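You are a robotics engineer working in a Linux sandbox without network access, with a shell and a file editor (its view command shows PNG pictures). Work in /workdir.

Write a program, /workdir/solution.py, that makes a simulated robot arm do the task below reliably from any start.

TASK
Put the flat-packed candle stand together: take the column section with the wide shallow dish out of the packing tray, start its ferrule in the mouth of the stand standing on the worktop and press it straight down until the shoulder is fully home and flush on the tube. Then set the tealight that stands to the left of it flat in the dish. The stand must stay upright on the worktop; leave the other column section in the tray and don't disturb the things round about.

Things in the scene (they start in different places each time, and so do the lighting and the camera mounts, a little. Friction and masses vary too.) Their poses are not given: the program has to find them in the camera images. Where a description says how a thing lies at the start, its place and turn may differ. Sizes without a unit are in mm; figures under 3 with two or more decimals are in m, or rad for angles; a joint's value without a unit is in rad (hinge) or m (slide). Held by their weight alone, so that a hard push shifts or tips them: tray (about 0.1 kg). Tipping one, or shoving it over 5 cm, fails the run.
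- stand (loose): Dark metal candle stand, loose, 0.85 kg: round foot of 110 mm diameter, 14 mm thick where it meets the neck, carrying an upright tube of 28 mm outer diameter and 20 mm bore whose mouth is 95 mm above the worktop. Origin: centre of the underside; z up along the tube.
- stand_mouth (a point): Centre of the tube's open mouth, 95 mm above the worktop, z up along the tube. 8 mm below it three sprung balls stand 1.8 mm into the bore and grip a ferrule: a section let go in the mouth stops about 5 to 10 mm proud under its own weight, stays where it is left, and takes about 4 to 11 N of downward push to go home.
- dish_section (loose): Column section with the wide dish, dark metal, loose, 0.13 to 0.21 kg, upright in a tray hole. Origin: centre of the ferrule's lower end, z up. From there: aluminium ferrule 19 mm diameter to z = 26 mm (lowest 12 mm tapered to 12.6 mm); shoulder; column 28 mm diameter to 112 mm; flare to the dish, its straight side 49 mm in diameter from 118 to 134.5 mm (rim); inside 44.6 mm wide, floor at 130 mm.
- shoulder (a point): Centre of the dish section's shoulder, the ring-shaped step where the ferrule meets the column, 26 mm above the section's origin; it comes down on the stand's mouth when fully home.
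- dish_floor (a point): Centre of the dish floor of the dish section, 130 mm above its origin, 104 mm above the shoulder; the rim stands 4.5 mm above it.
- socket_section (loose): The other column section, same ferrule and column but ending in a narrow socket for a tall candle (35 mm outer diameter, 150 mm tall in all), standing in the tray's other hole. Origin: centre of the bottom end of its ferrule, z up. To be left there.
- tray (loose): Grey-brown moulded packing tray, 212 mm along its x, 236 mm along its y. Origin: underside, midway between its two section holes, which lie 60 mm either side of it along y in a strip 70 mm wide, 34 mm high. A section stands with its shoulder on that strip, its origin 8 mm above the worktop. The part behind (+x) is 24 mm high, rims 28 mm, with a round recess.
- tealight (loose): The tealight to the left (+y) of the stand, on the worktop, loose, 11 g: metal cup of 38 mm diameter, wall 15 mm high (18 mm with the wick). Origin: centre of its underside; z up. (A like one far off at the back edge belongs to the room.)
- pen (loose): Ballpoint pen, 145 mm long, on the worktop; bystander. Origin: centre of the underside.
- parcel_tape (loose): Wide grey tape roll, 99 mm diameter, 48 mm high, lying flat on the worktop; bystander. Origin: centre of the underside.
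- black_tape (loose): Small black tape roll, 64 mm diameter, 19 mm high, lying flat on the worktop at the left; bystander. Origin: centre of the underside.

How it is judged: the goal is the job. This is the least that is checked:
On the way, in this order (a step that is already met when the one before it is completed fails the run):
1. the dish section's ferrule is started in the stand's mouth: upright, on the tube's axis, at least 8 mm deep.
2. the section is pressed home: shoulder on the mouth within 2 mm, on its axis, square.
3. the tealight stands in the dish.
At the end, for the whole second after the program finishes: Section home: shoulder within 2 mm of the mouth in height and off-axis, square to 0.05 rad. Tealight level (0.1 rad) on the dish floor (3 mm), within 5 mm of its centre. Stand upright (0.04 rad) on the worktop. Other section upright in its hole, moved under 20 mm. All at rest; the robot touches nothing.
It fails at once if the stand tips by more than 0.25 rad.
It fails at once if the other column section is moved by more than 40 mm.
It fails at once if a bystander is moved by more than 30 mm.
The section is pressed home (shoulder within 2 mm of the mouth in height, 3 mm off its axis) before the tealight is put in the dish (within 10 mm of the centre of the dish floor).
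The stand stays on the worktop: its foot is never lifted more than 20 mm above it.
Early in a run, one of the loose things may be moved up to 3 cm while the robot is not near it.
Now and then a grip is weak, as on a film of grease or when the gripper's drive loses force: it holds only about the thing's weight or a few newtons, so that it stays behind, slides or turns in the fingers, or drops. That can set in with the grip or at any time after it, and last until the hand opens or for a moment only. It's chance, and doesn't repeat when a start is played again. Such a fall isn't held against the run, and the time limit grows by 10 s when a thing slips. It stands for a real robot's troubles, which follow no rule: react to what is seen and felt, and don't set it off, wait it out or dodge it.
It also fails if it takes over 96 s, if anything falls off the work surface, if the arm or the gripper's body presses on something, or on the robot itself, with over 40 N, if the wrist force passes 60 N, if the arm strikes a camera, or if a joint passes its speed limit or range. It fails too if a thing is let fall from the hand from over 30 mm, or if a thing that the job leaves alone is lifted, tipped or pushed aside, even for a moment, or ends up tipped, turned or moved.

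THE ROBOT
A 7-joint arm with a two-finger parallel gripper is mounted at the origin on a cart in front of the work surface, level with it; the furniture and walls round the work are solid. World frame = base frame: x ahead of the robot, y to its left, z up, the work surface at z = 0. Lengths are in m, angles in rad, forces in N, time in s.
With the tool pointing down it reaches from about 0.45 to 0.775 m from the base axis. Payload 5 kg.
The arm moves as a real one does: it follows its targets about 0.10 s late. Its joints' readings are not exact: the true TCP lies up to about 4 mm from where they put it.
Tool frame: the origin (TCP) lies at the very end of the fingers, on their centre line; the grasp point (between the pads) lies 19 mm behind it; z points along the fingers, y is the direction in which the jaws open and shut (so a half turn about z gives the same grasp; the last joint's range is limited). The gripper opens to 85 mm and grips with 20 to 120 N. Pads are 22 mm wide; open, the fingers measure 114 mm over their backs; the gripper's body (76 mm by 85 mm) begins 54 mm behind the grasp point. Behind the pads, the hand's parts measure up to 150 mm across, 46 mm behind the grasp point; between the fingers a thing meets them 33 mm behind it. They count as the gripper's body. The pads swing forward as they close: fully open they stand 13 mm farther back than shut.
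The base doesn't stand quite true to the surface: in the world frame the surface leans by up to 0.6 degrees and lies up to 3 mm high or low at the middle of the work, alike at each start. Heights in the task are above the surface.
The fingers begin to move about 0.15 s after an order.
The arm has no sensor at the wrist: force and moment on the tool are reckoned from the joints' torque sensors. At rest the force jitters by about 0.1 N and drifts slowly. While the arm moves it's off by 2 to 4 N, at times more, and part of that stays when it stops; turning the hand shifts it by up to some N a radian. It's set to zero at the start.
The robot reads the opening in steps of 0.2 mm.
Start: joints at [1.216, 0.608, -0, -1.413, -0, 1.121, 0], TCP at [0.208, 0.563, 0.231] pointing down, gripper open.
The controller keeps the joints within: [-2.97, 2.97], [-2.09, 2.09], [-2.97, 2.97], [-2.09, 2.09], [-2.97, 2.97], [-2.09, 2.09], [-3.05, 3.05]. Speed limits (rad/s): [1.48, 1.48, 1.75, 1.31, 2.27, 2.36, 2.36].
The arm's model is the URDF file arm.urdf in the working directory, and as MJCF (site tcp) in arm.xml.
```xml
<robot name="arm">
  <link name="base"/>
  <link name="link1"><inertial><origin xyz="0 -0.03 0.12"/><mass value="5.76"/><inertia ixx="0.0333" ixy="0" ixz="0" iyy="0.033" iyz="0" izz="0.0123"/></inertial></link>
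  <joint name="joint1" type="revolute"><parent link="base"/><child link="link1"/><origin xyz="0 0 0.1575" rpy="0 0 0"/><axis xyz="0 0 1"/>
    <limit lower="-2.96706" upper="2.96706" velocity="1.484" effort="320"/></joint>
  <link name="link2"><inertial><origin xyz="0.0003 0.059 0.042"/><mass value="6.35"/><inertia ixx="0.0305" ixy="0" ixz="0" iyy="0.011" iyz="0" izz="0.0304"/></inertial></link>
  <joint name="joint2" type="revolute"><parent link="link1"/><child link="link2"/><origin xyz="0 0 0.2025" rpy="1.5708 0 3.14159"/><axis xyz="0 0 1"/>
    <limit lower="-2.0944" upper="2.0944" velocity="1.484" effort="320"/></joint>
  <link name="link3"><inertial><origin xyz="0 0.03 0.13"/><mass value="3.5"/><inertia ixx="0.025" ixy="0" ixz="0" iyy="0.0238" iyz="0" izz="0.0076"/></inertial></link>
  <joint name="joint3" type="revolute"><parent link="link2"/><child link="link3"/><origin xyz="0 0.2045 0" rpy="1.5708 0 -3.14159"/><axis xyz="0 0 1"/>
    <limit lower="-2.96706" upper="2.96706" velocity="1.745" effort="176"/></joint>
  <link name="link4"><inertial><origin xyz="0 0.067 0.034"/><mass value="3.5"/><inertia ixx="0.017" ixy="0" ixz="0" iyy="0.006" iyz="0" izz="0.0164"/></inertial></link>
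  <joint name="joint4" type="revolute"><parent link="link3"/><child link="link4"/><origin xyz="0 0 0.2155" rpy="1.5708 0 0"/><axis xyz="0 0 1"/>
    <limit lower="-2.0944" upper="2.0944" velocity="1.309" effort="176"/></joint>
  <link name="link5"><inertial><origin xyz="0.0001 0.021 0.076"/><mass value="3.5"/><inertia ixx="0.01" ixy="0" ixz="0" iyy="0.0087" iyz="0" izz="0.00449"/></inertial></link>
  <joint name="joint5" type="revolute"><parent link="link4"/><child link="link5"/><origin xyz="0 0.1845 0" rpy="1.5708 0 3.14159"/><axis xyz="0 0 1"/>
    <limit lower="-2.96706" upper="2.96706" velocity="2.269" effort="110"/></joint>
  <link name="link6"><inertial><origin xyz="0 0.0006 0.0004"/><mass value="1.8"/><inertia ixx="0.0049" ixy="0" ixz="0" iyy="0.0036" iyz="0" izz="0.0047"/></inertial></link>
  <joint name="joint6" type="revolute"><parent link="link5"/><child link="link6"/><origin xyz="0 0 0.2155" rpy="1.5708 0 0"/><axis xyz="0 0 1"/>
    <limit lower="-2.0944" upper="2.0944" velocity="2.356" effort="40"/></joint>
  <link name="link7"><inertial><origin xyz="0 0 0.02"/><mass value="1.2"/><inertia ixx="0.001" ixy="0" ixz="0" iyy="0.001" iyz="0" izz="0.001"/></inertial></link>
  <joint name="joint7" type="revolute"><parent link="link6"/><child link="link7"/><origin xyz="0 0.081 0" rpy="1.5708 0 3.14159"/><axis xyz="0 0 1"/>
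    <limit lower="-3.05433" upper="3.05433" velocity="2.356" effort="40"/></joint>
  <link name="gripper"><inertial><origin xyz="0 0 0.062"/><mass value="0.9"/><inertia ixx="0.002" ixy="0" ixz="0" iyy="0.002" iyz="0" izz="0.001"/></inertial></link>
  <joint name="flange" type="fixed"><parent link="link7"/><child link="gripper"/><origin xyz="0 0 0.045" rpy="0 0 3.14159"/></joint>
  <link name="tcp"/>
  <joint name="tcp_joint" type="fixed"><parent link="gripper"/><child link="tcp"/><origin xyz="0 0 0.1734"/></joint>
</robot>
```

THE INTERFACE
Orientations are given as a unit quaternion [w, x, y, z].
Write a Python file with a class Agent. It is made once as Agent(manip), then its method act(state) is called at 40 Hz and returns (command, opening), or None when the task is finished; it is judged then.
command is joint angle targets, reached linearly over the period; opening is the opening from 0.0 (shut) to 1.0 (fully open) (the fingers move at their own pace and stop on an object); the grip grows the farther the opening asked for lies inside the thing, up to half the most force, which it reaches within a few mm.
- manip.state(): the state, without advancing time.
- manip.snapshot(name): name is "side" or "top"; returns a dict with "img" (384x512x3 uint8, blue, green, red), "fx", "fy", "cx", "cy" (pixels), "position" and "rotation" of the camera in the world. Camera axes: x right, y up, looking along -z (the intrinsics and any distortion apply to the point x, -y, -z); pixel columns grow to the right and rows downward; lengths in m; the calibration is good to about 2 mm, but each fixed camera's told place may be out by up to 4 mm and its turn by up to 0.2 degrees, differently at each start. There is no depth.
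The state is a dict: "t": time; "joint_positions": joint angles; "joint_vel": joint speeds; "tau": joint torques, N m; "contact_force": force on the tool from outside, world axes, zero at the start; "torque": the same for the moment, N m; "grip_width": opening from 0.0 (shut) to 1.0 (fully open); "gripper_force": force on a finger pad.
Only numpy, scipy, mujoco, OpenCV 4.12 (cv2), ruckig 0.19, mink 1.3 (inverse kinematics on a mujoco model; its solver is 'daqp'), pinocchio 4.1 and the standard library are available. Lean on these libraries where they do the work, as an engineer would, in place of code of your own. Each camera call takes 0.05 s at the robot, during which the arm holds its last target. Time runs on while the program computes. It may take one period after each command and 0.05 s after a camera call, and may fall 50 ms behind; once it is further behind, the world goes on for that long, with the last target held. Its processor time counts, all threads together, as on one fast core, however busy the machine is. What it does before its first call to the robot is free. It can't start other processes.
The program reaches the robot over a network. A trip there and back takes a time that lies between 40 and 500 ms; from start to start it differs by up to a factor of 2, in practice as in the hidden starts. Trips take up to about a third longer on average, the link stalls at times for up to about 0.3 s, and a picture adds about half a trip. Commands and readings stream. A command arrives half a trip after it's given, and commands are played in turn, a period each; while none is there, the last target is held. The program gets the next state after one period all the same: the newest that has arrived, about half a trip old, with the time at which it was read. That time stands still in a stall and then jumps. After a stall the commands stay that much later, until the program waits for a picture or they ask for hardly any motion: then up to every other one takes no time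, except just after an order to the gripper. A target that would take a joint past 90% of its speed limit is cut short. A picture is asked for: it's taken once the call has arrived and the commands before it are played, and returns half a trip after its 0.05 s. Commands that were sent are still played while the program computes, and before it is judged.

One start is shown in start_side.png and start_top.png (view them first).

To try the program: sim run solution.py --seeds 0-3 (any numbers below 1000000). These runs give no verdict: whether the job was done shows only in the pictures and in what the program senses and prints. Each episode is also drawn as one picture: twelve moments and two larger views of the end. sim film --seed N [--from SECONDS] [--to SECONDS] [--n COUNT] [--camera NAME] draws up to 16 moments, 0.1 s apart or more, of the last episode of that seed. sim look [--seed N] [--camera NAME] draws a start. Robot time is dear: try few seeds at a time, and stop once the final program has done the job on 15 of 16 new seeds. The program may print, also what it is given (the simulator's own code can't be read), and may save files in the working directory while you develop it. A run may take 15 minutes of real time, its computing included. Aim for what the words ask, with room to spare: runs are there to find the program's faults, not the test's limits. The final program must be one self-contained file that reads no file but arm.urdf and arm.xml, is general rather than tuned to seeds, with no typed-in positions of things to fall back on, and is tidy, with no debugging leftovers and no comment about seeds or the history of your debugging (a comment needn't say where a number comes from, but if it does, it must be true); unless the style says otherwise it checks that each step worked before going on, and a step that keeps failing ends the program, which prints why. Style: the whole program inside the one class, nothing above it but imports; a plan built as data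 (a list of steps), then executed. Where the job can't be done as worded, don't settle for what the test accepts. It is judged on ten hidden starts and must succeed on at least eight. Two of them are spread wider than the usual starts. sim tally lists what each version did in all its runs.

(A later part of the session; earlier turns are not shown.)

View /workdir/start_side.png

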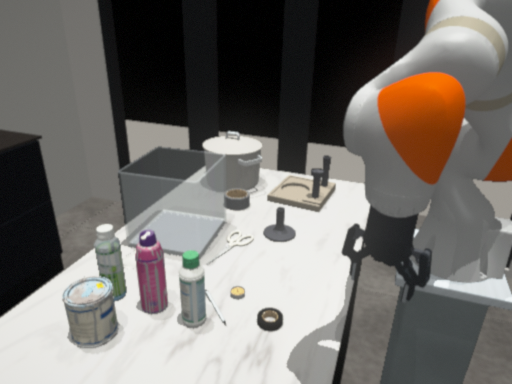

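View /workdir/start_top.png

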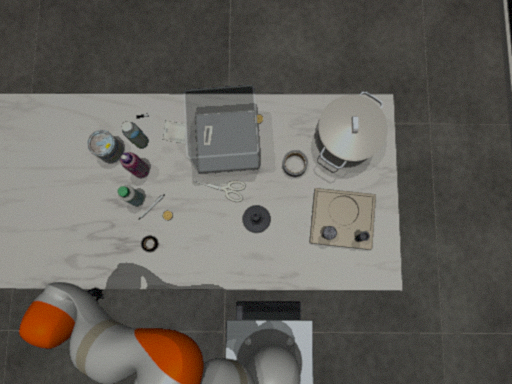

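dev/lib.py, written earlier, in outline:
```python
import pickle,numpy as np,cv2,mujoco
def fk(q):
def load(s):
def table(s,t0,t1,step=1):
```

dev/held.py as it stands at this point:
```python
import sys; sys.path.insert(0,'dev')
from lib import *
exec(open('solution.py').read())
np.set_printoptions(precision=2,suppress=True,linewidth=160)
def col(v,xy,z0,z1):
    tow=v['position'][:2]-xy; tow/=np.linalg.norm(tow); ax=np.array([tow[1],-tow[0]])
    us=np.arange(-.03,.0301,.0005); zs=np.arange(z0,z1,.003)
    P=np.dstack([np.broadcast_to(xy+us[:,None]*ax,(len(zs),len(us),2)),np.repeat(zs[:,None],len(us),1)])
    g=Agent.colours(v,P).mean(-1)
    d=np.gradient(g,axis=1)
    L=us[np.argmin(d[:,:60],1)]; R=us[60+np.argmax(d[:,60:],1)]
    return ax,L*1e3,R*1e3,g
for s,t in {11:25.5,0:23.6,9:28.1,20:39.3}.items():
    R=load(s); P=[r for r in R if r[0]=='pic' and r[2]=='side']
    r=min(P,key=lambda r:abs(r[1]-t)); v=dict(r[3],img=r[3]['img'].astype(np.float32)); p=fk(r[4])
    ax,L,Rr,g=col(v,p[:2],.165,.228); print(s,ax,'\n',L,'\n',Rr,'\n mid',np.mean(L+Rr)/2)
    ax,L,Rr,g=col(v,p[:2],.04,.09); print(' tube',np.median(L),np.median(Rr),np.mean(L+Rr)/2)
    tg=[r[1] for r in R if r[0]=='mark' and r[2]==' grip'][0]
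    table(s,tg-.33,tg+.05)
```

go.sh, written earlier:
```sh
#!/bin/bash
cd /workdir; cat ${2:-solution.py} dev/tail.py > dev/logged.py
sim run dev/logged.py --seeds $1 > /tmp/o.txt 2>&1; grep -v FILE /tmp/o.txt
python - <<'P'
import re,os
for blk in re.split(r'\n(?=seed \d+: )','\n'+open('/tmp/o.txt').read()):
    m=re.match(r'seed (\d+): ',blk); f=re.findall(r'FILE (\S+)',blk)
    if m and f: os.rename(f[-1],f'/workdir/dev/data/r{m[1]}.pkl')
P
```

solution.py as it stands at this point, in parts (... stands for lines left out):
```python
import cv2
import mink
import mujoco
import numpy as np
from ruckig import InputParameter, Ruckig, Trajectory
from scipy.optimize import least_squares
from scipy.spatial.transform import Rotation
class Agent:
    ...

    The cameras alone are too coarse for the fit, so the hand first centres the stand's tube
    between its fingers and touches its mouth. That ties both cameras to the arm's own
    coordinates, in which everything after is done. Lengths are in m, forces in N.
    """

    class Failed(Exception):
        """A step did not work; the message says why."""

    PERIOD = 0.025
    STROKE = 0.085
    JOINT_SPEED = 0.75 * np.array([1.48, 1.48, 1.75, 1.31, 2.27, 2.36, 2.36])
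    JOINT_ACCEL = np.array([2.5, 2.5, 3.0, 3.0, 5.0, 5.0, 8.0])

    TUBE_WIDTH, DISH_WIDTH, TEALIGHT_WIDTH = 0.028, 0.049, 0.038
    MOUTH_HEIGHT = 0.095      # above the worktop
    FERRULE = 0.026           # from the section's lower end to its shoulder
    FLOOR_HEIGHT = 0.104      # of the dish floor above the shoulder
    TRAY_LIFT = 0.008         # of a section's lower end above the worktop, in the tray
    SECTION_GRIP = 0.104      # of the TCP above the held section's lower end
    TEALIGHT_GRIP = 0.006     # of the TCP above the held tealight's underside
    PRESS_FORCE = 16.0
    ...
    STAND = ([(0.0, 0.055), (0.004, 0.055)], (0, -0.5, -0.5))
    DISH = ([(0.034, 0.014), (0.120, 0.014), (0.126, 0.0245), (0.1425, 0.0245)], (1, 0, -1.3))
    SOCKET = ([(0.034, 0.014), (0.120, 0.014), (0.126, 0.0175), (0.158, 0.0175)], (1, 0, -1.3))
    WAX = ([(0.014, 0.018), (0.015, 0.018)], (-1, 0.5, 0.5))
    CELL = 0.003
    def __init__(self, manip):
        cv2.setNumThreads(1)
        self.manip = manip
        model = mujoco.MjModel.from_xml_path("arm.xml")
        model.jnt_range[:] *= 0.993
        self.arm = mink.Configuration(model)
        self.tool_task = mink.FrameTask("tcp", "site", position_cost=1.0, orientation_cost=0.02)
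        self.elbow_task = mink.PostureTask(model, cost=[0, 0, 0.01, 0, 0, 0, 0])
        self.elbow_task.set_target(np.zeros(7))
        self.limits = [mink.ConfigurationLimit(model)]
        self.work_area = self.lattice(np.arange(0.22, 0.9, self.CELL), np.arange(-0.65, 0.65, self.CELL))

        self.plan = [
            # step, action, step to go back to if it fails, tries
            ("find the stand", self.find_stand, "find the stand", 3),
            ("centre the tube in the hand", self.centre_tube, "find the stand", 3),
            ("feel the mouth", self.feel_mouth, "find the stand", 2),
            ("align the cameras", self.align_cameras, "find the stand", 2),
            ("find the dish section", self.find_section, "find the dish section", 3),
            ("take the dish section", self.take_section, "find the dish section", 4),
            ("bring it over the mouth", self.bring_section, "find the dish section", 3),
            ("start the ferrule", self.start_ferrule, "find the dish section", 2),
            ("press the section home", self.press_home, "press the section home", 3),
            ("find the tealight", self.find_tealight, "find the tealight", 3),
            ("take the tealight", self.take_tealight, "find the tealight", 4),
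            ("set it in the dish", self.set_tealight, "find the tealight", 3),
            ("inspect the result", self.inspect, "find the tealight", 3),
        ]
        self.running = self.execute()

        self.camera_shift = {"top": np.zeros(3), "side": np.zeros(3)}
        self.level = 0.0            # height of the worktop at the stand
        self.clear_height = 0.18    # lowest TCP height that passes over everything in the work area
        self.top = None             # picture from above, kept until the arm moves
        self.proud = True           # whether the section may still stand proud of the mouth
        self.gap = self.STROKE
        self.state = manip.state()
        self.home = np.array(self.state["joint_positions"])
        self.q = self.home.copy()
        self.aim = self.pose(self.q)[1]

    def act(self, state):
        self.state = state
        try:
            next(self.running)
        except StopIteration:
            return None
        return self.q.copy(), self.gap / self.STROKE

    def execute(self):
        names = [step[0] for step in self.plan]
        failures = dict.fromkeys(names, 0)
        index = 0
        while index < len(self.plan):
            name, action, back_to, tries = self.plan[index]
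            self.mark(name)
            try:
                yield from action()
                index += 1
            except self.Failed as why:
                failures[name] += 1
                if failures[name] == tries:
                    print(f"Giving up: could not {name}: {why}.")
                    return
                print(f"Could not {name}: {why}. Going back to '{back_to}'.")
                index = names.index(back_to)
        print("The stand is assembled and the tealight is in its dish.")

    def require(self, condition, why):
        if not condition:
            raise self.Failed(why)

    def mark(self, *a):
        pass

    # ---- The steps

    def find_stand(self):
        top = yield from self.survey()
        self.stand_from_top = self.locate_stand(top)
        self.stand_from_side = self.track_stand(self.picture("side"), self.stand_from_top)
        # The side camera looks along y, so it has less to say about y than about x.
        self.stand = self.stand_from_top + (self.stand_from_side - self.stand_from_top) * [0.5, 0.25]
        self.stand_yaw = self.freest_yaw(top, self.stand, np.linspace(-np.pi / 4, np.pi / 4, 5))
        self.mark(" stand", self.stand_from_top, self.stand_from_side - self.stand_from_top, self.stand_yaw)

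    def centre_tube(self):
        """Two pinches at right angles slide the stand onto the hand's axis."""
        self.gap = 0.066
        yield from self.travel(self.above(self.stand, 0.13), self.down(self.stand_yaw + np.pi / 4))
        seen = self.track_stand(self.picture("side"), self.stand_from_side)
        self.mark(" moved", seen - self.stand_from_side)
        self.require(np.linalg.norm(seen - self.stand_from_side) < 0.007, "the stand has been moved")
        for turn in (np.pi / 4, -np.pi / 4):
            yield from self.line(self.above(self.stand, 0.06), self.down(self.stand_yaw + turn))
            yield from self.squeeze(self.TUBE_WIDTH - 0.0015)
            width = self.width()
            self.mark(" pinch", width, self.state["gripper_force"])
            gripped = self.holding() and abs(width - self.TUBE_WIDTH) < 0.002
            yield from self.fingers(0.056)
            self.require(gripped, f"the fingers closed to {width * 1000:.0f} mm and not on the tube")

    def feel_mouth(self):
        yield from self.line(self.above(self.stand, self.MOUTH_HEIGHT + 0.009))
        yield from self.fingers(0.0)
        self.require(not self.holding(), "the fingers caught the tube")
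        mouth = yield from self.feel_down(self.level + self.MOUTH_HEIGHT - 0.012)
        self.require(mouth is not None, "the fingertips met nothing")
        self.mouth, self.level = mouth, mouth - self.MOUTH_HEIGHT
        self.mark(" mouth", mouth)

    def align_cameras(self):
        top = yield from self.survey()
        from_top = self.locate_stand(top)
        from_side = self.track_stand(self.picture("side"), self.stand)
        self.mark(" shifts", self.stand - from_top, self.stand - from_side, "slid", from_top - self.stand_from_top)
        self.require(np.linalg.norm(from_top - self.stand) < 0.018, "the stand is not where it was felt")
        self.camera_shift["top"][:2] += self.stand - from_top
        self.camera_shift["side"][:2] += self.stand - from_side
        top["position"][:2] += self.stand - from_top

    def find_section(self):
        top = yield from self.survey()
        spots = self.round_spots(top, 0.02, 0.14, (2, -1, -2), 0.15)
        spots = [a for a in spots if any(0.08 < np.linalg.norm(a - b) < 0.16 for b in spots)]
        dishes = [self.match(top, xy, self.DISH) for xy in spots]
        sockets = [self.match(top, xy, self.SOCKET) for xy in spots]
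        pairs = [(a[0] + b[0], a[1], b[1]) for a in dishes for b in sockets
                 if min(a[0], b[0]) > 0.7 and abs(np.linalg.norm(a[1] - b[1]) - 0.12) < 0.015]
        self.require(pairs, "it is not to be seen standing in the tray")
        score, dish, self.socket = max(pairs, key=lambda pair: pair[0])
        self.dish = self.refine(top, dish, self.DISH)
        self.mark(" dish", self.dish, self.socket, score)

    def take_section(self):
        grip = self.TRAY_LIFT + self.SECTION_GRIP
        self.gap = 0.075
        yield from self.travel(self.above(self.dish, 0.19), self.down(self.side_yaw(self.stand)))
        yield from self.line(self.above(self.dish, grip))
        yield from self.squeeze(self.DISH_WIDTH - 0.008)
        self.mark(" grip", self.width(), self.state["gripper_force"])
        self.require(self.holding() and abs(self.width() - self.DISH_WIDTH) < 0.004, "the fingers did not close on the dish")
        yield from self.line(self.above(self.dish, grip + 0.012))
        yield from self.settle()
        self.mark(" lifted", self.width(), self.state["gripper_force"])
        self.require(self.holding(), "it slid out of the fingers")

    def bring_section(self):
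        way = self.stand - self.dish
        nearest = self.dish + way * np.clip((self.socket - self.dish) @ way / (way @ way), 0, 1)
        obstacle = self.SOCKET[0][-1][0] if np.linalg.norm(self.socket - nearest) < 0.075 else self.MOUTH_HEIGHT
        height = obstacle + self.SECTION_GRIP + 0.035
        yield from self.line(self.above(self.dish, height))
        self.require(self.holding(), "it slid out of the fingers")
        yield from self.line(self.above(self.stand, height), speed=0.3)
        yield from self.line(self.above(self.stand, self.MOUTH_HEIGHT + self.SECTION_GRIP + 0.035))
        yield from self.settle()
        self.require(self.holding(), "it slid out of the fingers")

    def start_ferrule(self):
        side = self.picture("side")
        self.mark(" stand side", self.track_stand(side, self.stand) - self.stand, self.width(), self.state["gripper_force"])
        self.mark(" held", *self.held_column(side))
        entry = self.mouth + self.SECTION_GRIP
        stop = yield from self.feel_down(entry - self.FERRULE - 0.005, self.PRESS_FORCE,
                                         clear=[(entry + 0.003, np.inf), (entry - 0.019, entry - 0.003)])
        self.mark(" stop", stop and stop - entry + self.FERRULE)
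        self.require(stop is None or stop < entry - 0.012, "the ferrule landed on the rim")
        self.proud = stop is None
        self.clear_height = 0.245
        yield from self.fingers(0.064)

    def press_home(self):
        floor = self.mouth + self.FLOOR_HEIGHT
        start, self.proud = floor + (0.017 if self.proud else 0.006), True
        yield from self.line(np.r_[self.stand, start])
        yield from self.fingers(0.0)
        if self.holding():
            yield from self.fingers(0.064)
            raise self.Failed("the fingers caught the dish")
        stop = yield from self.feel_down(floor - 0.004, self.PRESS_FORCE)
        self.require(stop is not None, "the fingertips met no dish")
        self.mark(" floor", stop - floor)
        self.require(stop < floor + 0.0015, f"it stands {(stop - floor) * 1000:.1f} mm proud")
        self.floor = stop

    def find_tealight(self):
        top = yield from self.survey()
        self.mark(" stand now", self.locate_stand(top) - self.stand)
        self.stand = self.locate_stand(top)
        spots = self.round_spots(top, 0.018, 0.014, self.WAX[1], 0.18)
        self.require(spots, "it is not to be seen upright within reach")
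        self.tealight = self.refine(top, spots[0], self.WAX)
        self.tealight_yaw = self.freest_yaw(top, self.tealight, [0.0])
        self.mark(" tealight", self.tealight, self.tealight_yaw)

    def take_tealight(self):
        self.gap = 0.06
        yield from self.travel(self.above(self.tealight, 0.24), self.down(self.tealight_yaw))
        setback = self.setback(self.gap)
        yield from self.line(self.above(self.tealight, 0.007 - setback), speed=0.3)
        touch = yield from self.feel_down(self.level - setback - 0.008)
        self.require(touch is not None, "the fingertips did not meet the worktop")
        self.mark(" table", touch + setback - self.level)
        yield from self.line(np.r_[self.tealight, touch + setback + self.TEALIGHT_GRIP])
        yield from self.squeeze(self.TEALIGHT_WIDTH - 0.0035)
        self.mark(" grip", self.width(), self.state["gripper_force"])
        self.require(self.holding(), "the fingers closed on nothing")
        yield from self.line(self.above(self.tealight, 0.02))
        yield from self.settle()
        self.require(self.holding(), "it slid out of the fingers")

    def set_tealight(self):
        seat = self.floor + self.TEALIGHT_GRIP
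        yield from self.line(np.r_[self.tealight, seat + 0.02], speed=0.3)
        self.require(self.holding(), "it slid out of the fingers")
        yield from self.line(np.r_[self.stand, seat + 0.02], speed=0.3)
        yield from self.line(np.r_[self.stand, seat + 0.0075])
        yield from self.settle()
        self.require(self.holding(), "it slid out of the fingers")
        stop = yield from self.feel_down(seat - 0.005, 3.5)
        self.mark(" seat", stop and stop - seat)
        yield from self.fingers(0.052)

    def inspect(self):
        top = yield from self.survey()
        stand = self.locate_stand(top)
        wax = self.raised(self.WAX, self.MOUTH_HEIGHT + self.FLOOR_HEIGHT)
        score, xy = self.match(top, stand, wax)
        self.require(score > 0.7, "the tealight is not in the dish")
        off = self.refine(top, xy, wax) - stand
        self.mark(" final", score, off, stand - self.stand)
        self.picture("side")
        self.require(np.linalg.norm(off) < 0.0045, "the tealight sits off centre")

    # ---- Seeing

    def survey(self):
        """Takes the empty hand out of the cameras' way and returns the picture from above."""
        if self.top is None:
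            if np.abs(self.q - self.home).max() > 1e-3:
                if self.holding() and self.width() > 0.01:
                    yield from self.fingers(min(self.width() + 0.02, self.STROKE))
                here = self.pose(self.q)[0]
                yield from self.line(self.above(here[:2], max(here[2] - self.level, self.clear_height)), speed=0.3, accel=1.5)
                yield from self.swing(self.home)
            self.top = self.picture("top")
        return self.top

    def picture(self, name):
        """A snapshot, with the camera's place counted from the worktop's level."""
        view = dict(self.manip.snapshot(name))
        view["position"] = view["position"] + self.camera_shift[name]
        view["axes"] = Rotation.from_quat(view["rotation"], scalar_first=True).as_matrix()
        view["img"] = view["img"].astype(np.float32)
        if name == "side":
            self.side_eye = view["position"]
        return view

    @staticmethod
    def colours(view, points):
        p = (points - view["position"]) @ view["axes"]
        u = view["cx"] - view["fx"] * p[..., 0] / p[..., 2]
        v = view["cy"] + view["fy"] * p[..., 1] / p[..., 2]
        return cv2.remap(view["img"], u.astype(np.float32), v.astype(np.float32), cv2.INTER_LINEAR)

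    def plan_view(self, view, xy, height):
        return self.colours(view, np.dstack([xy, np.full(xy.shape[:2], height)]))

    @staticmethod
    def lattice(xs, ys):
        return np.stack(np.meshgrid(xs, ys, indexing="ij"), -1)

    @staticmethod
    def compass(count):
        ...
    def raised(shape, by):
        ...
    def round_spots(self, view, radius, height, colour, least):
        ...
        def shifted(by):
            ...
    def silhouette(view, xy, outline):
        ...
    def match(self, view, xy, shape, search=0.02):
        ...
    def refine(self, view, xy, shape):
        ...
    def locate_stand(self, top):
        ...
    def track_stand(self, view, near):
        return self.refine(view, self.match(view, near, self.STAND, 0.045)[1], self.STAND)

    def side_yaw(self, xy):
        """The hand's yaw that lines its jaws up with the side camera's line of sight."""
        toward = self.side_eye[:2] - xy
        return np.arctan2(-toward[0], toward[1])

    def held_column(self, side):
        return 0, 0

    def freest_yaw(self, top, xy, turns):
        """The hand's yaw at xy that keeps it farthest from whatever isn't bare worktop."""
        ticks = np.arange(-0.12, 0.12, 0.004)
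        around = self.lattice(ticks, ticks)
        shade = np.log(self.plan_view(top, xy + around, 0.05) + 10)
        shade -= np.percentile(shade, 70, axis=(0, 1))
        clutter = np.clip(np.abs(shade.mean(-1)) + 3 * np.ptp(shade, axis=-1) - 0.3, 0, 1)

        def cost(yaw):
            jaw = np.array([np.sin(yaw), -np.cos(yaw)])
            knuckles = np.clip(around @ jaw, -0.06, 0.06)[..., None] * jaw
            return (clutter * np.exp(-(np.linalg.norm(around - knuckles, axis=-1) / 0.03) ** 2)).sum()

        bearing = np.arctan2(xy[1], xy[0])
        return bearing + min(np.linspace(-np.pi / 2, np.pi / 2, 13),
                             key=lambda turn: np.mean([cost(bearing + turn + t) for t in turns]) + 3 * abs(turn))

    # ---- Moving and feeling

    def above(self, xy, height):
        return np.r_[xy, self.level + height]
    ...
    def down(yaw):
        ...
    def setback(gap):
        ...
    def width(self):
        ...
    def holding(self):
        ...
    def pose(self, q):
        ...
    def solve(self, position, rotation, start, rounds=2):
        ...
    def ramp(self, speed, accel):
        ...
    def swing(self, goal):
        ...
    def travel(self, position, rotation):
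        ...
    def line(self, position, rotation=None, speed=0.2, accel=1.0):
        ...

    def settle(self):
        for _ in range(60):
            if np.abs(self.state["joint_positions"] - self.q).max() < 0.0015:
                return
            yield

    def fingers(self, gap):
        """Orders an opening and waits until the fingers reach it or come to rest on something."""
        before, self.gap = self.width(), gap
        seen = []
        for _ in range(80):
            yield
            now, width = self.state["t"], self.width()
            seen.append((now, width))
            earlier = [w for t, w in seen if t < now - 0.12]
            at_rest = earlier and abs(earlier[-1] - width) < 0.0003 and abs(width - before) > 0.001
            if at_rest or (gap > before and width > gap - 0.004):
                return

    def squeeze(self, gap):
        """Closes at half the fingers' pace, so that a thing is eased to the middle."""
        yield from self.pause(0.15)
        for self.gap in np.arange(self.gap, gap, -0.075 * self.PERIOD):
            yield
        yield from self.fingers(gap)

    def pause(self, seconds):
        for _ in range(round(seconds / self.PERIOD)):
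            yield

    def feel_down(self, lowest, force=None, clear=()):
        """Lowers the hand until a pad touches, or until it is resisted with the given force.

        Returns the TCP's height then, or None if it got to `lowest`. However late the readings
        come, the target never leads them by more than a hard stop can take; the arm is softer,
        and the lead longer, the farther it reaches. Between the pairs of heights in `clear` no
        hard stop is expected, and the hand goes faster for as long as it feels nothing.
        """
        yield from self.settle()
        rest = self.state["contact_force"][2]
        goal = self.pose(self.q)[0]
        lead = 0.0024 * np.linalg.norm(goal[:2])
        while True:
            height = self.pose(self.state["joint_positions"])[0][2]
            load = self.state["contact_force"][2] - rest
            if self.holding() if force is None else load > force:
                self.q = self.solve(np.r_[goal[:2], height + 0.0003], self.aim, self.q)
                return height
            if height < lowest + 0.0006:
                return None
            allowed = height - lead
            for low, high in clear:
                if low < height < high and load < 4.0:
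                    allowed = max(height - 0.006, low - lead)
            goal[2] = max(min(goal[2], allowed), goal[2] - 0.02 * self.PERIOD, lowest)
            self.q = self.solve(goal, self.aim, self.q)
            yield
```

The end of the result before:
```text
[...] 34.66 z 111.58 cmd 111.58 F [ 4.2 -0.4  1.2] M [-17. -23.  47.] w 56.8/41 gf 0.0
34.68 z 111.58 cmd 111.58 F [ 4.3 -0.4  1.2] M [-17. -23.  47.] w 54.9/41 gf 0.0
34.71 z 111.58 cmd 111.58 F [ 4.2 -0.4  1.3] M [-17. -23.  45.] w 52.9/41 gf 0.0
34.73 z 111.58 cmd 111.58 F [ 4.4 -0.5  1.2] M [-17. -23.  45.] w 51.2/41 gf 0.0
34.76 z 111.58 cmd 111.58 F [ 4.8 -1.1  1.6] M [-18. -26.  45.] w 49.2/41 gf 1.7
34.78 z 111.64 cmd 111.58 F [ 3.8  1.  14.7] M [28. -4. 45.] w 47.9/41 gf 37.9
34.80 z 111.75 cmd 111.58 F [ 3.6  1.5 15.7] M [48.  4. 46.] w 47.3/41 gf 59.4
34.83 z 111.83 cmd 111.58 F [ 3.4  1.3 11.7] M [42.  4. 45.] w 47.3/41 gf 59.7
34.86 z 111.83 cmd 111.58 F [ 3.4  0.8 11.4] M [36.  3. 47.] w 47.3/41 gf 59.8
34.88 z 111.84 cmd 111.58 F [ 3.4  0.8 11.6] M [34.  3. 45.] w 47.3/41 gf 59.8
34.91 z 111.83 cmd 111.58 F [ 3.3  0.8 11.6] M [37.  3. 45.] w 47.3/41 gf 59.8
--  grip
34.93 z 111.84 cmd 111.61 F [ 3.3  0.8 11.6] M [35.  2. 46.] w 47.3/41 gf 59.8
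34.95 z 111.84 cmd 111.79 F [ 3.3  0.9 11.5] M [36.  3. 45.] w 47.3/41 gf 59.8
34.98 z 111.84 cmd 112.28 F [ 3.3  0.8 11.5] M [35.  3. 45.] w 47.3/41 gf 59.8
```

```bash
cd /workdir; python - <<'E'
s=open('solution.py').read()
def cut(a,b,new):
    global s
    i=s.index(a); j=s.index(b,i); s=s[:i]+new+s[j:]
s=s.replace('''        """A step did not work; the message says why."""
''','''        """A step did not work; the message says why."""

    class Lost(Failed):
        """The thing being worked on is not where the step needs it."""
''')
cut("        self.plan = [","        self.running",'''        # A step that fails is followed by its "retry" step (itself, if none is named), and one
        # that has lost its thing by its "lost" step, until it has used up its tries.
        self.plan = [
            dict(name="find the stand", do=self.find_stand, tries=3),
            dict(name="centre the tube", do=self.centre_tube, tries=3, retry="find the stand"),
            dict(name="feel the mouth", do=self.feel_mouth, tries=2, retry="find the stand"),
            dict(name="find the section", do=self.find_section, tries=3, lost="press the section home"),
            dict(name="take the section", do=self.take_section, tries=4, retry="find the section"),
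            dict(name="line up the ferrule", do=self.line_up, tries=3, lost="find the section"),
            dict(name="start the ferrule", do=self.start_ferrule, tries=7, retry="line up the ferrule"),
            dict(name="press the section home", do=self.press_home, tries=4, lost="find the section"),
            dict(name="find the tealight", do=self.find_tealight, tries=3),
            dict(name="take the tealight", do=self.take_tealight, tries=4, retry="find the tealight"),
            dict(name="set the tealight in the dish", do=self.set_tealight, tries=4, retry="find the tealight"),
            dict(name="confirm the result", do=self.confirm, tries=4, retry="find the tealight"),
        ]
''')
cut("    def execute(self):","    def mark(",'''    def execute(self):
        names = [step["name"] for step in self.plan]
        failures = dict.fromkeys(names, 0)
        index = 0
        while index < len(self.plan):
            step = self.plan[index]
            name = step["name"]
            self.mark(name)
            try:
                yield from step["do"]()
                index += 1
            except self.Failed as why:
                failures[name] += 1
                if failures[name] == step["tries"]:
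                    print(f"Giving up: could not {name}: {why}.")
                    return
                following = step.get("retry", name)
                if isinstance(why, self.Lost):
                    following = step.get("lost", following)
                print(f"Could not {name}: {why}. Next: {following}.")
                index = names.index(following)
        print("The stand is assembled and the tealight is in its dish.")

    def require(self, condition, why):
        if not condition:
            raise self.Failed(why)

    def require_held(self):
        if not self.holding():
            raise self.Lost("it slid out of the fingers")

''')
s=s.replace('''        self.gap = self.STROKE
        self.state''','''        self.misses = 0             # times the ferrule has landed on the rim
        self.gap = self.STROKE
        self.state''')
cut("    def find_stand(self):","    # ---- Seeing",'''    def find_stand(self):
        top = yield from self.survey()
        from_top = self.locate_stand(top)
        self.disagreement = from_top - self.track_stand(self.picture("side"), from_top)
        # The side camera looks along y, so it has less to say about y than about x.
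        self.side_error = self.disagreement * [0.5, 0.75]
        self.stand = from_top - self.disagreement + self.side_error
        self.yaw = self.freest_yaw(top, self.stand)
        self.mark(" stand", from_top, self.disagreement, self.yaw)

    def centre_tube(self):
        """Two pinches at right angles slide the stand onto the hand's axis."""
        self.gap = 0.066
        yield from self.travel(self.above(self.stand, 0.13), self.down(self.yaw + np.pi / 4))
        seen = self.track_stand(self.picture("side"), self.stand) + self.side_error
        self.mark(" moved", seen - self.stand)
        if np.linalg.norm(seen - self.stand) > 0.005:
            self.stand = seen
            yield from self.line(self.above(self.stand, 0.13))
        for turn in (np.pi / 4, -np.pi / 4):
            yield from self.line(self.above(self.stand, 0.06), self.down(self.yaw + turn))
            yield from self.close(self.TUBE_WIDTH - 0.0015)
            width = self.width()
            self.mark(" pinch", width, self.state["gripper_force"])
            gripped = self.holding() and abs(width - self.TUBE_WIDTH) < 0.002
            yield from self.fingers(0.056)
            self.require(gripped, f"the fingers closed to {width * 1000:.0f} mm and not on the tube")

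    def feel_mouth(self):
        """Finds the mouth's height, and corrects both cameras by where the stand now is."""
        yield from self.line(self.above(self.stand, self.MOUTH_HEIGHT + 0.008))
        self.gap = 0.0
        yield
        shift = self.stand - self.track_stand(self.picture("side"), self.stand)
        yield from self.fingers(0.0)
        self.require(not self.holding(), "the fingers caught the tube")
        mouth = yield from self.feel_down(self.level + self.MOUTH_HEIGHT - 0.012)
        self.require(mouth is not None, "the fingertips met nothing")
        self.mouth, self.level = mouth, mouth - self.MOUTH_HEIGHT
        self.camera_shift["side"][:2] += shift
        self.camera_shift["top"][:2] += shift - self.disagreement
        self.mark(" mouth", mouth, self.camera_shift)

    def find_section(self):
        top = yield from self.survey()
        seen = self.locate_stand(top)
        self.mark(" stand seen", seen - self.stand)
        if np.linalg.norm(seen - self.stand) > 0.003:
            self.stand = seen
        spots = self.round_spots(top, 0.02, 0.14, (2, -1, -2), 0.15)
        spots = [a for a in spots if any(0.08 < np.linalg.norm(a - b) < 0.16 for b in spots)]
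        dishes = [self.match(top, xy, self.DISH) for xy in spots]
        sockets = [self.match(top, xy, self.SOCKET) for xy in spots]
        pairs = [(a[0] + b[0], a[1], b[1]) for a in dishes for b in sockets
                 if min(a[0], b[0]) > 0.7 and abs(np.linalg.norm(a[1] - b[1]) - 0.12) < 0.015]
        if not pairs:
            raise self.Lost("it is not to be seen standing in the tray")
        score, dish, self.socket = max(pairs, key=lambda pair: pair[0])
        self.dish = self.refine(top, dish, self.DISH)
        self.mark(" dish", self.dish, self.socket, score)

    def take_section(self):
        """The section rocks in its hole and would be gripped askew, so its place is gauged first."""
        grip = self.TRAY_LIFT + self.SECTION_GRIP
        self.yaw = self.side_yaw(self.stand)
        self.gap = 0.07
        yield from self.travel(self.above(self.dish, 0.18), self.down(self.yaw - np.pi / 2))
        for turn in (-np.pi / 2, 0):
            self.gap = 0.07
            yield from self.line(self.above(self.dish, grip), self.down(self.yaw + turn))
            offset = yield from self.gauge(self.DISH_WIDTH)
            self.dish = self.dish + offset
        yield from self.line(self.above(self.dish, grip))
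        yield from self.close(self.DISH_WIDTH - 0.008)
        self.mark(" grip", self.width(), self.state["gripper_force"])
        if not self.holding() or abs(self.width() - self.DISH_WIDTH) > 0.004:
            yield from self.fingers(0.07)
            raise self.Failed("the fingers did not close on the dish")

        way = self.stand - self.dish
        nearest = self.dish + way * np.clip((self.socket - self.dish) @ way / (way @ way), 0, 1)
        obstacle = self.SOCKET[0][-1][0] if np.linalg.norm(self.socket - nearest) < 0.075 else self.MOUTH_HEIGHT
        height = obstacle + self.SECTION_GRIP + 0.035
        yield from self.line(self.above(self.dish, height))
        self.require_held()
        yield from self.line(self.above(self.stand, height), speed=0.3)
        self.tip = np.array([0, 0, -self.SECTION_GRIP])

    def line_up(self):
        """Looks from the side whether the stand has moved, or the section slid or turned in the grip."""
        yield from self.line(np.r_[self.stand, self.mouth + 0.035] - self.tip)
        side = self.picture("side")
        self.require_held()
        seen = self.track_stand(side, self.stand)
        self.mark(" stand side", seen - self.stand, self.width(), self.state["gripper_force"])
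        if np.linalg.norm(seen - self.stand) > 0.005:
            self.stand = seen
        score, shift, lean = self.held_section(side, self.pose(self.q)[0] + self.tip)
        self.mark(" held", score, shift, lean)
        self.tip_seen = score > 0.75
        if self.tip_seen and (np.linalg.norm(shift[:2]) > 0.003 or abs(shift[2]) > 0.004):
            righting = Rotation.from_rotvec(-lean if np.linalg.norm(lean) > 0.04 else np.zeros(3))
            self.tip = righting.apply(self.tip + shift)
            yield from self.line(np.r_[self.stand, self.mouth + 0.01] - self.tip, righting * self.aim)

    def start_ferrule(self):
        """Lowers the ferrule into the mouth as far as it goes, trying round about after a miss."""
        aside = 0.004 * self.compass(6)[[0, 3, 1, 4, 2, 5][(self.misses - 1) % 6]] * (self.misses > 0)
        entry = self.mouth - self.tip[2]
        yield from self.line(np.r_[self.stand + aside, self.mouth + (0.008 if self.tip_seen else 0.035)] - self.tip)
        stop = yield from self.feel_down(entry - self.FERRULE - 0.006, self.PRESS_FORCE,
                                         clear=[(entry + 0.002, np.inf), (entry - 0.019, entry - 0.004)])
        self.mark(" stop", stop and stop - entry + self.FERRULE, self.give)
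        if stop is not None and stop > entry - 0.012 and self.give < 0.004:
            self.misses += 1
            yield from self.line(self.pose(self.q)[0] + [0, 0, 0.008])
            raise self.Failed("it landed on the rim")
        self.proud = stop is None or stop > entry - self.FERRULE + 0.003
        yield from self.fingers(0.064)

    def press_home(self):
        """Presses on the dish floor with shut fingertips, which also measures how far it is in."""
        floor = self.mouth + self.FLOOR_HEIGHT
        start, self.proud = floor + (0.018 if self.proud else 0.006), True
        self.clear_height = 0.245
        if np.linalg.norm(self.pose(self.q)[0][:2] - self.stand) > 0.05:
            yield from self.travel(self.above(self.stand, self.clear_height), self.down(self.yaw))
        yield from self.line(np.r_[self.stand, start], self.down(self.yaw))
        yield from self.fingers(0.0)
        if self.holding():
            yield from self.fingers(0.064)
            raise self.Failed("the fingers caught the dish")
        stop = yield from self.feel_down(floor - 0.004, self.PRESS_FORCE)
        if stop is None:
            raise self.Lost("it is not in the stand")
        self.mark(" floor", stop - floor)
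        self.require(stop < floor + 0.0015, f"it stands {(stop - floor) * 1000:.1f} mm proud")
        self.floor = stop
        self.foot = None

    def find_tealight(self):
        top = yield from self.survey()
        self.mark(" stand now", self.locate_stand(top) - self.stand)
        self.stand = self.locate_stand(top)
        spots = self.round_spots(top, 0.018, 0.014, self.WAX[1], 0.18)
        self.require(spots, "it is not to be seen upright within reach")
        self.tealight = self.refine(top, spots[0], self.WAX)
        self.yaw = self.freest_yaw(top, self.tealight)
        self.mark(" tealight", self.tealight, self.yaw)

    def take_tealight(self):
        """Feels for the worktop, since only the cup's upper half may be gripped, and centres the cup."""
        self.gap = 0.06
        setback = self.setback(self.gap)
        yield from self.travel(self.above(self.tealight, 0.22), self.down(self.yaw + np.pi / 4))
        yield from self.line(self.above(self.tealight, 0.006 - setback), speed=0.3)
        touch = yield from self.feel_down(self.level - setback - 0.008)
        self.require(touch is not None, "the fingertips did not meet the worktop")
        self.mark(" table", touch + setback - self.level)
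        grip = np.r_[self.tealight, touch + setback + self.TEALIGHT_GRIP]
        yield from self.line(grip)
        yield from self.close(self.TEALIGHT_WIDTH)
        yield from self.fingers(0.054)
        yield from self.line(grip, self.down(self.yaw - np.pi / 4))
        yield from self.close(self.TEALIGHT_WIDTH - 0.0035)
        self.mark(" grip", self.width(), self.state["gripper_force"])
        self.require(self.holding(), "the fingers closed on nothing")

    def set_tealight(self):
        seat = self.floor + self.TEALIGHT_GRIP
        yield from self.line(np.r_[self.tealight, seat + 0.018], speed=0.3)
        self.require_held()
        yield from self.line(np.r_[self.stand, seat + 0.018], speed=0.3)
        yield from self.line(np.r_[self.stand, seat + 0.005])
        yield from self.settle()
        self.require_held()
        stop = yield from self.feel_down(seat - 0.003, 3.5)
        self.mark(" seat", stop and stop - seat)
        yield from self.fingers(0.052)

    def confirm(self):
        top = yield from self.survey()
        stand = self.locate_stand(top)
        wax = self.raised(self.WAX, self.MOUTH_HEIGHT + self.FLOOR_HEIGHT)
        score, xy = self.match(top, stand, wax)
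        self.require(score > 0.7, "the tealight is not in the dish")
        off = self.refine(top, xy, wax) - stand
        self.mark(" final", score, off, stand - self.stand)
        self.picture("side")
        self.require(np.linalg.norm(off) < 0.0045, "the tealight sits off centre")

''')
s=s.replace('''                if self.holding() and self.width() > 0.01:
                    yield from self.fingers(min(self.width() + 0.02, self.STROKE))
''','')
cut("    def held_column(","    def freest_yaw",'''    def held_section(self, side, tip):
        """Fits the lower end of the held column, whose tip should be at `tip`, in the side picture.

        Returns the fit's correlation, the tip's shift from there, and the section's lean as a
        rotation vector, both as far as they show across the line of sight.
        """
        toward = side["position"] - tip
        sag = 0.012 * toward[2] / np.linalg.norm(toward[:2])   # the shoulder's near edge shows lower
        toward = np.r_[toward[:2], 0] / np.linalg.norm(toward[:2])
        across = np.cross([0, 0, 1], toward)
        dish = tip + [0, 0, 0.126]
        cell = 0.0005
        rows, columns = np.arange(-0.008, 0.04, cell), np.arange(-0.021, 0.0211, cell)
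        template = np.float32(np.clip(0.5 + rows / 0.005, 0, 1)[:, None] * np.clip(0.5 + (0.014 - np.abs(columns)) / 0.005, 0, 1))
        ups = np.arange(-0.038, 0.046, cell) - 0.1 - sag
        grid = self.lattice(ups, np.arange(-0.027, 0.0271, cell))
        fits = []
        for angle in np.linspace(-0.3, 0.3, 41):
            lean = Rotation.from_rotvec(angle * toward)
            axes = lean.apply([[0, 0, 1], across])
            score = cv2.matchTemplate(-self.colours(side, dish + grid @ axes)[..., 2], template, cv2.TM_CCOEFF_NORMED)
            row, column = np.unravel_index(score.argmax(), score.shape)
            seen = dish + np.array([row * cell - 0.03 - 0.126, column * cell - 0.006]) @ axes
            fits.append((score.max(), seen - tip, angle * toward))
        return max(fits, key=lambda fit: fit[0])

''')
s=s.replace('''    def freest_yaw(self, top, xy, turns):
        """The hand's yaw at xy that keeps it farthest from whatever isn't bare worktop."""''','''    def freest_yaw(self, top, xy):
        """The middle of the quarter turn of the hand at xy that keeps clearest of things round about."""''')
s=s.replace('''        bearing = np.arctan2(xy[1], xy[0])
''','''        bearing = np.arctan2(xy[1], xy[0])
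        turns = np.linspace(-np.pi / 4, np.pi / 4, 5)
''')
cut("    def fingers(self","    def feel_down",'''    def fingers(self, gap):
        """Orders an opening, waits until it is reached or the fingers rest on something, and
        returns the states read meanwhile."""
        opening, self.gap = gap > self.width(), gap
        states = []
        for _ in range(80):
            yield
            states.append(self.state)
            earlier = [s["grip_width"] for s in states if s["t"] < self.state["t"] - 0.1]
            stopped = self.holding() and earlier and abs(earlier[-1] - self.state["grip_width"]) < 0.004
            if self.width() > gap - 0.004 if opening else stopped or self.width() < gap + 0.0003:
                break
        return states

    def close(self, gap, speed=0.075):
        """Closes gently, once the arm has caught up, and returns the states read meanwhile."""
        states = []
        for self.gap in np.r_[[self.gap] * 5, np.arange(self.gap, gap, -speed * self.PERIOD)]:
            yield
            states.append(self.state)
        return states + (yield from self.fingers(gap))

    def gauge(self, diameter):
        """How far a round thing stands off the hand's axis, along the jaws.

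        The fingers close to just short of it: the opening at the first touch gives the distance,
        and the wrist's moment tells which finger touched.
        """
        states = yield from self.close(diameter + 0.001, speed=0.035)
        pad = np.array([s["gripper_force"] for s in states])
        first = np.argmax(pad > 0.02)
        if first == 0:
            self.mark(" gauge none", pad.max())
            return np.zeros(2)
        width = (states[first - 1]["grip_width"] + states[first]["grip_width"]) / 2 * self.STROKE
        jaw = self.aim.apply([0, 1, 0])
        recent = slice(max(first - 6, 0), None)
        moment = [s["torque"] @ np.cross(jaw, [0, 0, 1]) for s in states[recent]]
        side = np.sign(np.polyfit(pad[recent], moment, 1)[0])
        self.mark(" gauge", side * (width - diameter) / 2 * jaw[:2], np.corrcoef(pad[recent], moment)[0, 1], pad.max())
        return side * (width - diameter) / 2 * jaw[:2]

''')
s=s.replace('''        lead = 0.0024 * np.linalg.norm(goal[:2])
''','''        lead = 0.0024 * np.linalg.norm(goal[:2])
        unloaded = goal[2]
''').replace('''            if self.holding() if force is None''','''            unloaded = height if load < 3.0 else unloaded
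            self.give = unloaded - height
            if self.holding() if force is None''')
open('solution.py','w').write(s)
E
cat > dev/held.py <<'E'
import sys,time; sys.path.insert(0,'dev')
from lib import *
exec(open('solution.py').read())
class M:
    def state(s): return dict(joint_positions=np.array([1.216,.608,0,-1.413,0,1.121,0]))
A=Agent(M())
np.set_printoptions(precision=4,suppress=True,linewidth=160)
for s,t in {11:25.5,0:23.6,9:28.1,20:39.3}.items():
    R=load(s); P=[r for r in R if r[0]=='pic' and r[2]=='side']
    r=min(P,key=lambda r:abs(r[1]-t)); v=dict(r[3],img=r[3]['img'].astype(np.float32)); p=fk(r[4]); p[2]=.095+.035
    t=time.time(); print(s,A.held_section(v,p),time.time()-t); print(s,A.held_section(v,p+[.004,0,.02]))
E
python dev/held.py
```

```text
11 (np.float32(0.9545531), array([-0.0007, -0.0001, -0.0001]), array([ 0.006 , -0.0294, -0.    ])) 0.4023478031158447
11 (np.float32(0.9543562), array([-0.0059, -0.0012, -0.0205]), array([-0.,  0.,  0.]))
0 (np.float32(0.8467677), array([ 0.0018,  0.0005, -0.0056]), array([ 0.0168, -0.0576, -0.    ])) 0.23110032081604004
0 (np.float32(0.8389943), array([-0.0036, -0.001 , -0.0266]), array([ 0.0042, -0.0144, -0.    ]))
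9 (np.float32(0.8766691), array([ 0.0001,  0.    , -0.0025]), array([-0.0045,  0.0143,  0.    ])) 0.23783230781555176
9 (np.float32(0.87681204), array([-0.0036, -0.0011, -0.023 ]), array([-0.0045,  0.0143,  0.    ]))
20 (np.float32(0.9051862), array([-0.002 , -0.0007, -0.0005]), array([ 0.0046, -0.0143, -0.    ])) 0.29644227027893066
20 (np.float32(0.9043408), array([-0.0069, -0.0023, -0.0214]), array([-0.0047,  0.0142,  0.    ]))
```

```bash
cd /workdir; python - <<'E'
s=open('solution.py').read()
def cut(a,b,new):
    global s
    i=s.index(a); j=s.index(b,i); s=s[:i]+new+s[j:]
cut("        dish = tip + [0, 0, 0.126]","    def freest_yaw",'''        pivot = tip + [0, 0, 0.126]                            # the middle of the dish's side
        cell, play, slide = 0.001, 0.002, (-0.03, 0.008)

        def within(distance):
            return np.clip(0.5 + distance / 0.005, 0, 1)

        up, out = np.moveaxis(self.lattice(np.arange(-0.008, 0.055, cell), np.arange(-0.021, 0.0211, cell)), -1, 0)
        template = np.float32(np.maximum(within(up) * within(0.014 - abs(out)), 0.4 * within(0.0095 - abs(out))))
        window = self.lattice(np.arange(up.min() + slide[0], up.max() + slide[1], cell) + self.FERRULE - 0.126 - sag,
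                              np.arange(out.min() - play, out.max() + play + cell / 2, cell))
        fits = []
        for angle in np.linspace(-0.3, 0.3, 61):
            axes = Rotation.from_rotvec(angle * toward).apply([[0, 0, 1], across])
            score = cv2.matchTemplate(-self.colours(side, pivot + window @ axes)[..., 2], template, cv2.TM_CCOEFF_NORMED)
            row, column = np.unravel_index(score.argmax(), score.shape)
            seen = pivot + np.array([slide[0] + row * cell - 0.126, column * cell - play]) @ axes
            fits.append((score.max(), seen - tip, angle * toward))
        return max(fits, key=lambda fit: fit[0])

''')
s=s.replace("> 0.003 or abs(shift[2]) > 0.004)","> 0.0035 or abs(shift[2]) > 0.007)").replace("(0.008 if self.tip_seen","(0.01 if self.tip_seen")
open('solution.py','w').write(s)
E
python dev/held.py; time dev/go.sh 11,100,101,102
```

```text
11 (np.float32(0.9675681), array([-0.002 , -0.0004,  0.002 ]), array([-0.,  0.,  0.])) 0.2169053554534912
11 (np.float32(0.9602584), array([-0.0076, -0.0016, -0.0188]), array([-0.0082,  0.0391,  0.    ]))
0 (np.float32(0.7717137), array([ 0.001 ,  0.0003, -0.025 ]), array([ 0.0056, -0.0192, -0.    ])) 0.22058749198913574
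0 (np.float32(0.74138606), array([-0.0048, -0.0014, -0.0259]), array([-0.0056,  0.0192,  0.    ]))
9 (np.float32(0.922103), array([ 0.0018,  0.0005, -0.002 ]), array([ 0.0089, -0.0286, -0.    ])) 0.21367859840393066
9 (np.float32(0.9196007), array([-0.0033, -0.001 , -0.023 ]), array([-0.003 ,  0.0095,  0.    ]))
20 (np.float32(0.9356579), array([-0.0033, -0.0011,  0.    ]), array([-0.0062,  0.019 ,  0.    ])) 0.20490193367004395
20 (np.float32(0.93194073), array([-0.0075, -0.0025, -0.0208]), array([-0.0125,  0.038 ,  0.    ]))
seed 11: ran (51.67 s, 0.42 s of it while the program computed)
  peaks (forces smoothed over 0.04 s; joint_speed as a share of its limit): {'wrist_N': 29.5, 'joint_speed': 0.75}
  printed:
    0.0 find the stand
    0.0  stand [0.4036 0.1139] [-0.0133  0.0006] 0.2705
    0.0 centre the tube
    2.1  moved [ 0.0055 -0.0212]
    4.5  pinch 0.0272 37.1818
    7.2  pinch 0.0272 36.777
    7.7 feel the mouth
    11.8  mouth 0.0923 {'top': array([0.0088, 0.001 , 0.    ]), 'side': array([-0.0045,  0.0016,  0.    ])}
    11.8 find the section
    13.9  stand seen [-0.0002 -0.    ]
    13.9  dish [ 0.4445 -0.2596] [ 0.428 -0.378] 1.8331611
    13.9 take the section
    18.0  gauge [-0.0035 -0.0007] 0.8321 0.4567
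    20.3  gauge [ 0.0006 -0.0031] 0.8757 0.4477
    20.9  grip 0.0501 0.8742
    23.4 line up the ferrule
    23.5  stand side [-0.      0.0001] 0.0473 61.7676
    23.5  held 0.96666664 [0.001  0.0002 0.004 ] [-0.  0.  0.]
    23.5 start the ferrule
    30.0  stop -0.0015 0.0127
    30.4 press the section home
    33.3  floor 0.0002
    33.3 find the tealight
    35.2  stand now [-0.0001  0.    ]
    35.2  tealight [0.3802 0.2267] 1.323
    35.2 take the tealight
    40.1  table -0.0005
    43.7  grip 0.0352 34.1131
    43.7 set the tealight in the dish
    47.5  seat 0.0009
    47.9 confirm the result
    49.8  final 0.9838535 [0.0001 0.0012] [0.0001 0.0003]
    The stand is assembled and the tealight is in its dish.
seed 100: ran (54.56 s, 0.46 s of it while the program computed)
  peaks (forces smoothed over 0.04 s; joint_speed as a share of its limit): {'wrist_N': 31.29, 'joint_speed': 0.75}
  printed:
    0.0 find the stand
    0.0  stand [0.4666 0.0396] [-0.0036 -0.01  ] 0.0896
    0.0 centre the tube
    2.3  moved [-0.0009 -0.0015]
    4.4  pinch 0.0272 35.943
    7.1  pinch 0.0272 35.531
    7.6 feel the mouth
    11.4  mouth 0.0931 {'top': array([0.0045, 0.005 , 0.    ]), 'side': array([ 0.0009, -0.005 ,  0.    ])}
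    11.4 find the section
    13.6  stand seen [0.0009 0.0004]
    13.6  dish [ 0.4329 -0.3089] [ 0.399 -0.193] 1.8094856
    13.6 take the section
    17.9  gauge [-0.003  -0.0007] 0.5068 0.6383
    20.2  gauge [ 0.0004 -0.0017] 0.6132 0.625
    20.8  grip 0.0501 0.8655
    23.6 line up the ferrule
    24.2  stand side [0.0003 0.0003] 0.0473 61.7685
    24.2  held 0.9056697 [ 0.0012  0.0003 -0.001 ] [ 0.0023 -0.0097 -0.    ]
    24.2 start the ferrule
    31.4  stop -0.001 0.0196
    31.9 press the section home
    34.8  floor 0.0001
    34.8 find the tealight
    36.9  stand now [0.0012 0.0005]
    36.9  tealight [0.4075 0.4083] 2.0953
    36.9 take the tealight
    41.9  table -0.0019
    45.5  grip 0.0352 34.2643
    45.5 set the tealight in the dish
    50.2  seat 0.0006
    50.6 confirm the result
    52.6  final 0.98647374 [-0.0002  0.0011] [-0.0001  0.    ]
    The stand is assembled and the tealight is in its dish.
seed 101: ran (58.47 s, 0.4 s of it while the program computed)
  peaks (forces smoothed over 0.04 s; joint_speed as a share of its limit): {'wrist_N': 28.23, 'joint_speed': 0.75}
  printed:
    0.0 find the stand
    0.0  stand [0.4975 0.0511] [-0.0003  0.0057] 0.0995
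    0.0 centre the tube
    2.3  moved [-0.     -0.0002]
    4.4  pinch 0.0266 0.0
    Could not centre the tube: the fingers closed to 27 mm and not on the tube. Next: find the stand.
    5.0 find the stand
    7.3  stand [0.4738 0.0348] [-0.0001  0.0047] 0.0709
    7.3 centre the tube
    9.5  moved [ 0.0002 -0.0009]
    11.5  pinch 0.0272 35.5823
    14.2  pinch 0.0272 35.2608
    14.7 feel the mouth
    18.4  mouth 0.0931 {'top': array([-0.0002, -0.0004,  0.    ]), 'side': array([-0.0003,  0.0043,  0.    ])}
    18.4 find the section
    20.6  stand seen [-0.0004  0.0008]
    20.6  dish [ 0.4315 -0.3002] [ 0.434 -0.18 ] 1.8305588
    20.6 take the section
    24.8  gauge [-0.0027 -0.0006] 0.9806 0.3875
    27.1  gauge [ 0.0009 -0.0039] 0.9864 0.3693
    27.7  grip 0.0501 0.2817
    30.5 line up the ferrule
    31.1  stand side [-0.0002  0.0001] 0.0475 61.8842
    31.1  held 0.90159804 [0.0002 0.     0.003 ] [ 0.0021 -0.0098 -0.    ]
    31.1 start the ferrule
    37.1  stop -0.0008 0.0119
    37.5 press the section home
    40.3  floor 0.0002
    40.3 find the tealight
    42.3  stand now [-0.0004  0.0009]
    42.3  tealight [0.5716 0.3315] 0.5255
    42.3 take the tealight
    46.3  table -0.0001
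    49.9  grip 0.0352 28.9533
    49.9 set the tealight in the dish
    54.1  seat 0.0007
    54.5 confirm the result
    56.6  final 0.98879594 [-0.0013  0.0021] [0.     0.0001]
    The stand is assembled and the tealight is in its dish.
seed 102: stopped at 18.00 s: the force at the wrist passed 60 N (18.0 s, 0.32 s of it while the program computed)
  peaks (forces smoothed over 0.04 s; joint_speed as a share of its limit): {'wrist_N': 75.38, 'joint_speed': 0.75}
  printed:
    0.0 find the stand
    0.0  stand [0.4574 0.0484] [0.0042 0.0121] 0.0994
    0.0 centre the tube
    2.4  moved [-0.0004 -0.0008]
    4.7  pinch 0.0268 1.4164
    7.5  pinch 0.0266 2.713
    8.1 feel the mouth
    12.8  mouth 0.0928 {'top': array([ 0.0184, -0.0137,  0.    ]), 'side': array([ 0.0226, -0.0016,  0.    ])}
    12.8 find the section
    14.9  stand seen [0.0001 0.0003]
    14.9  dish [ 0.5459 -0.1589] [ 0.538 -0.279] 1.7631484
    14.9 take the section
seed 11 drawn, picture: /workdir/pics/film_18_11.png
seed 100 drawn, picture: /workdir/pics/film_18_100.png
seed 101 drawn, picture: /workdir/pics/film_18_101.png
seed 102 drawn, picture: /workdir/pics/film_18_102.png
4 run

real	3m0.203s
user	0m0.105s
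sys	0m0.021s
```

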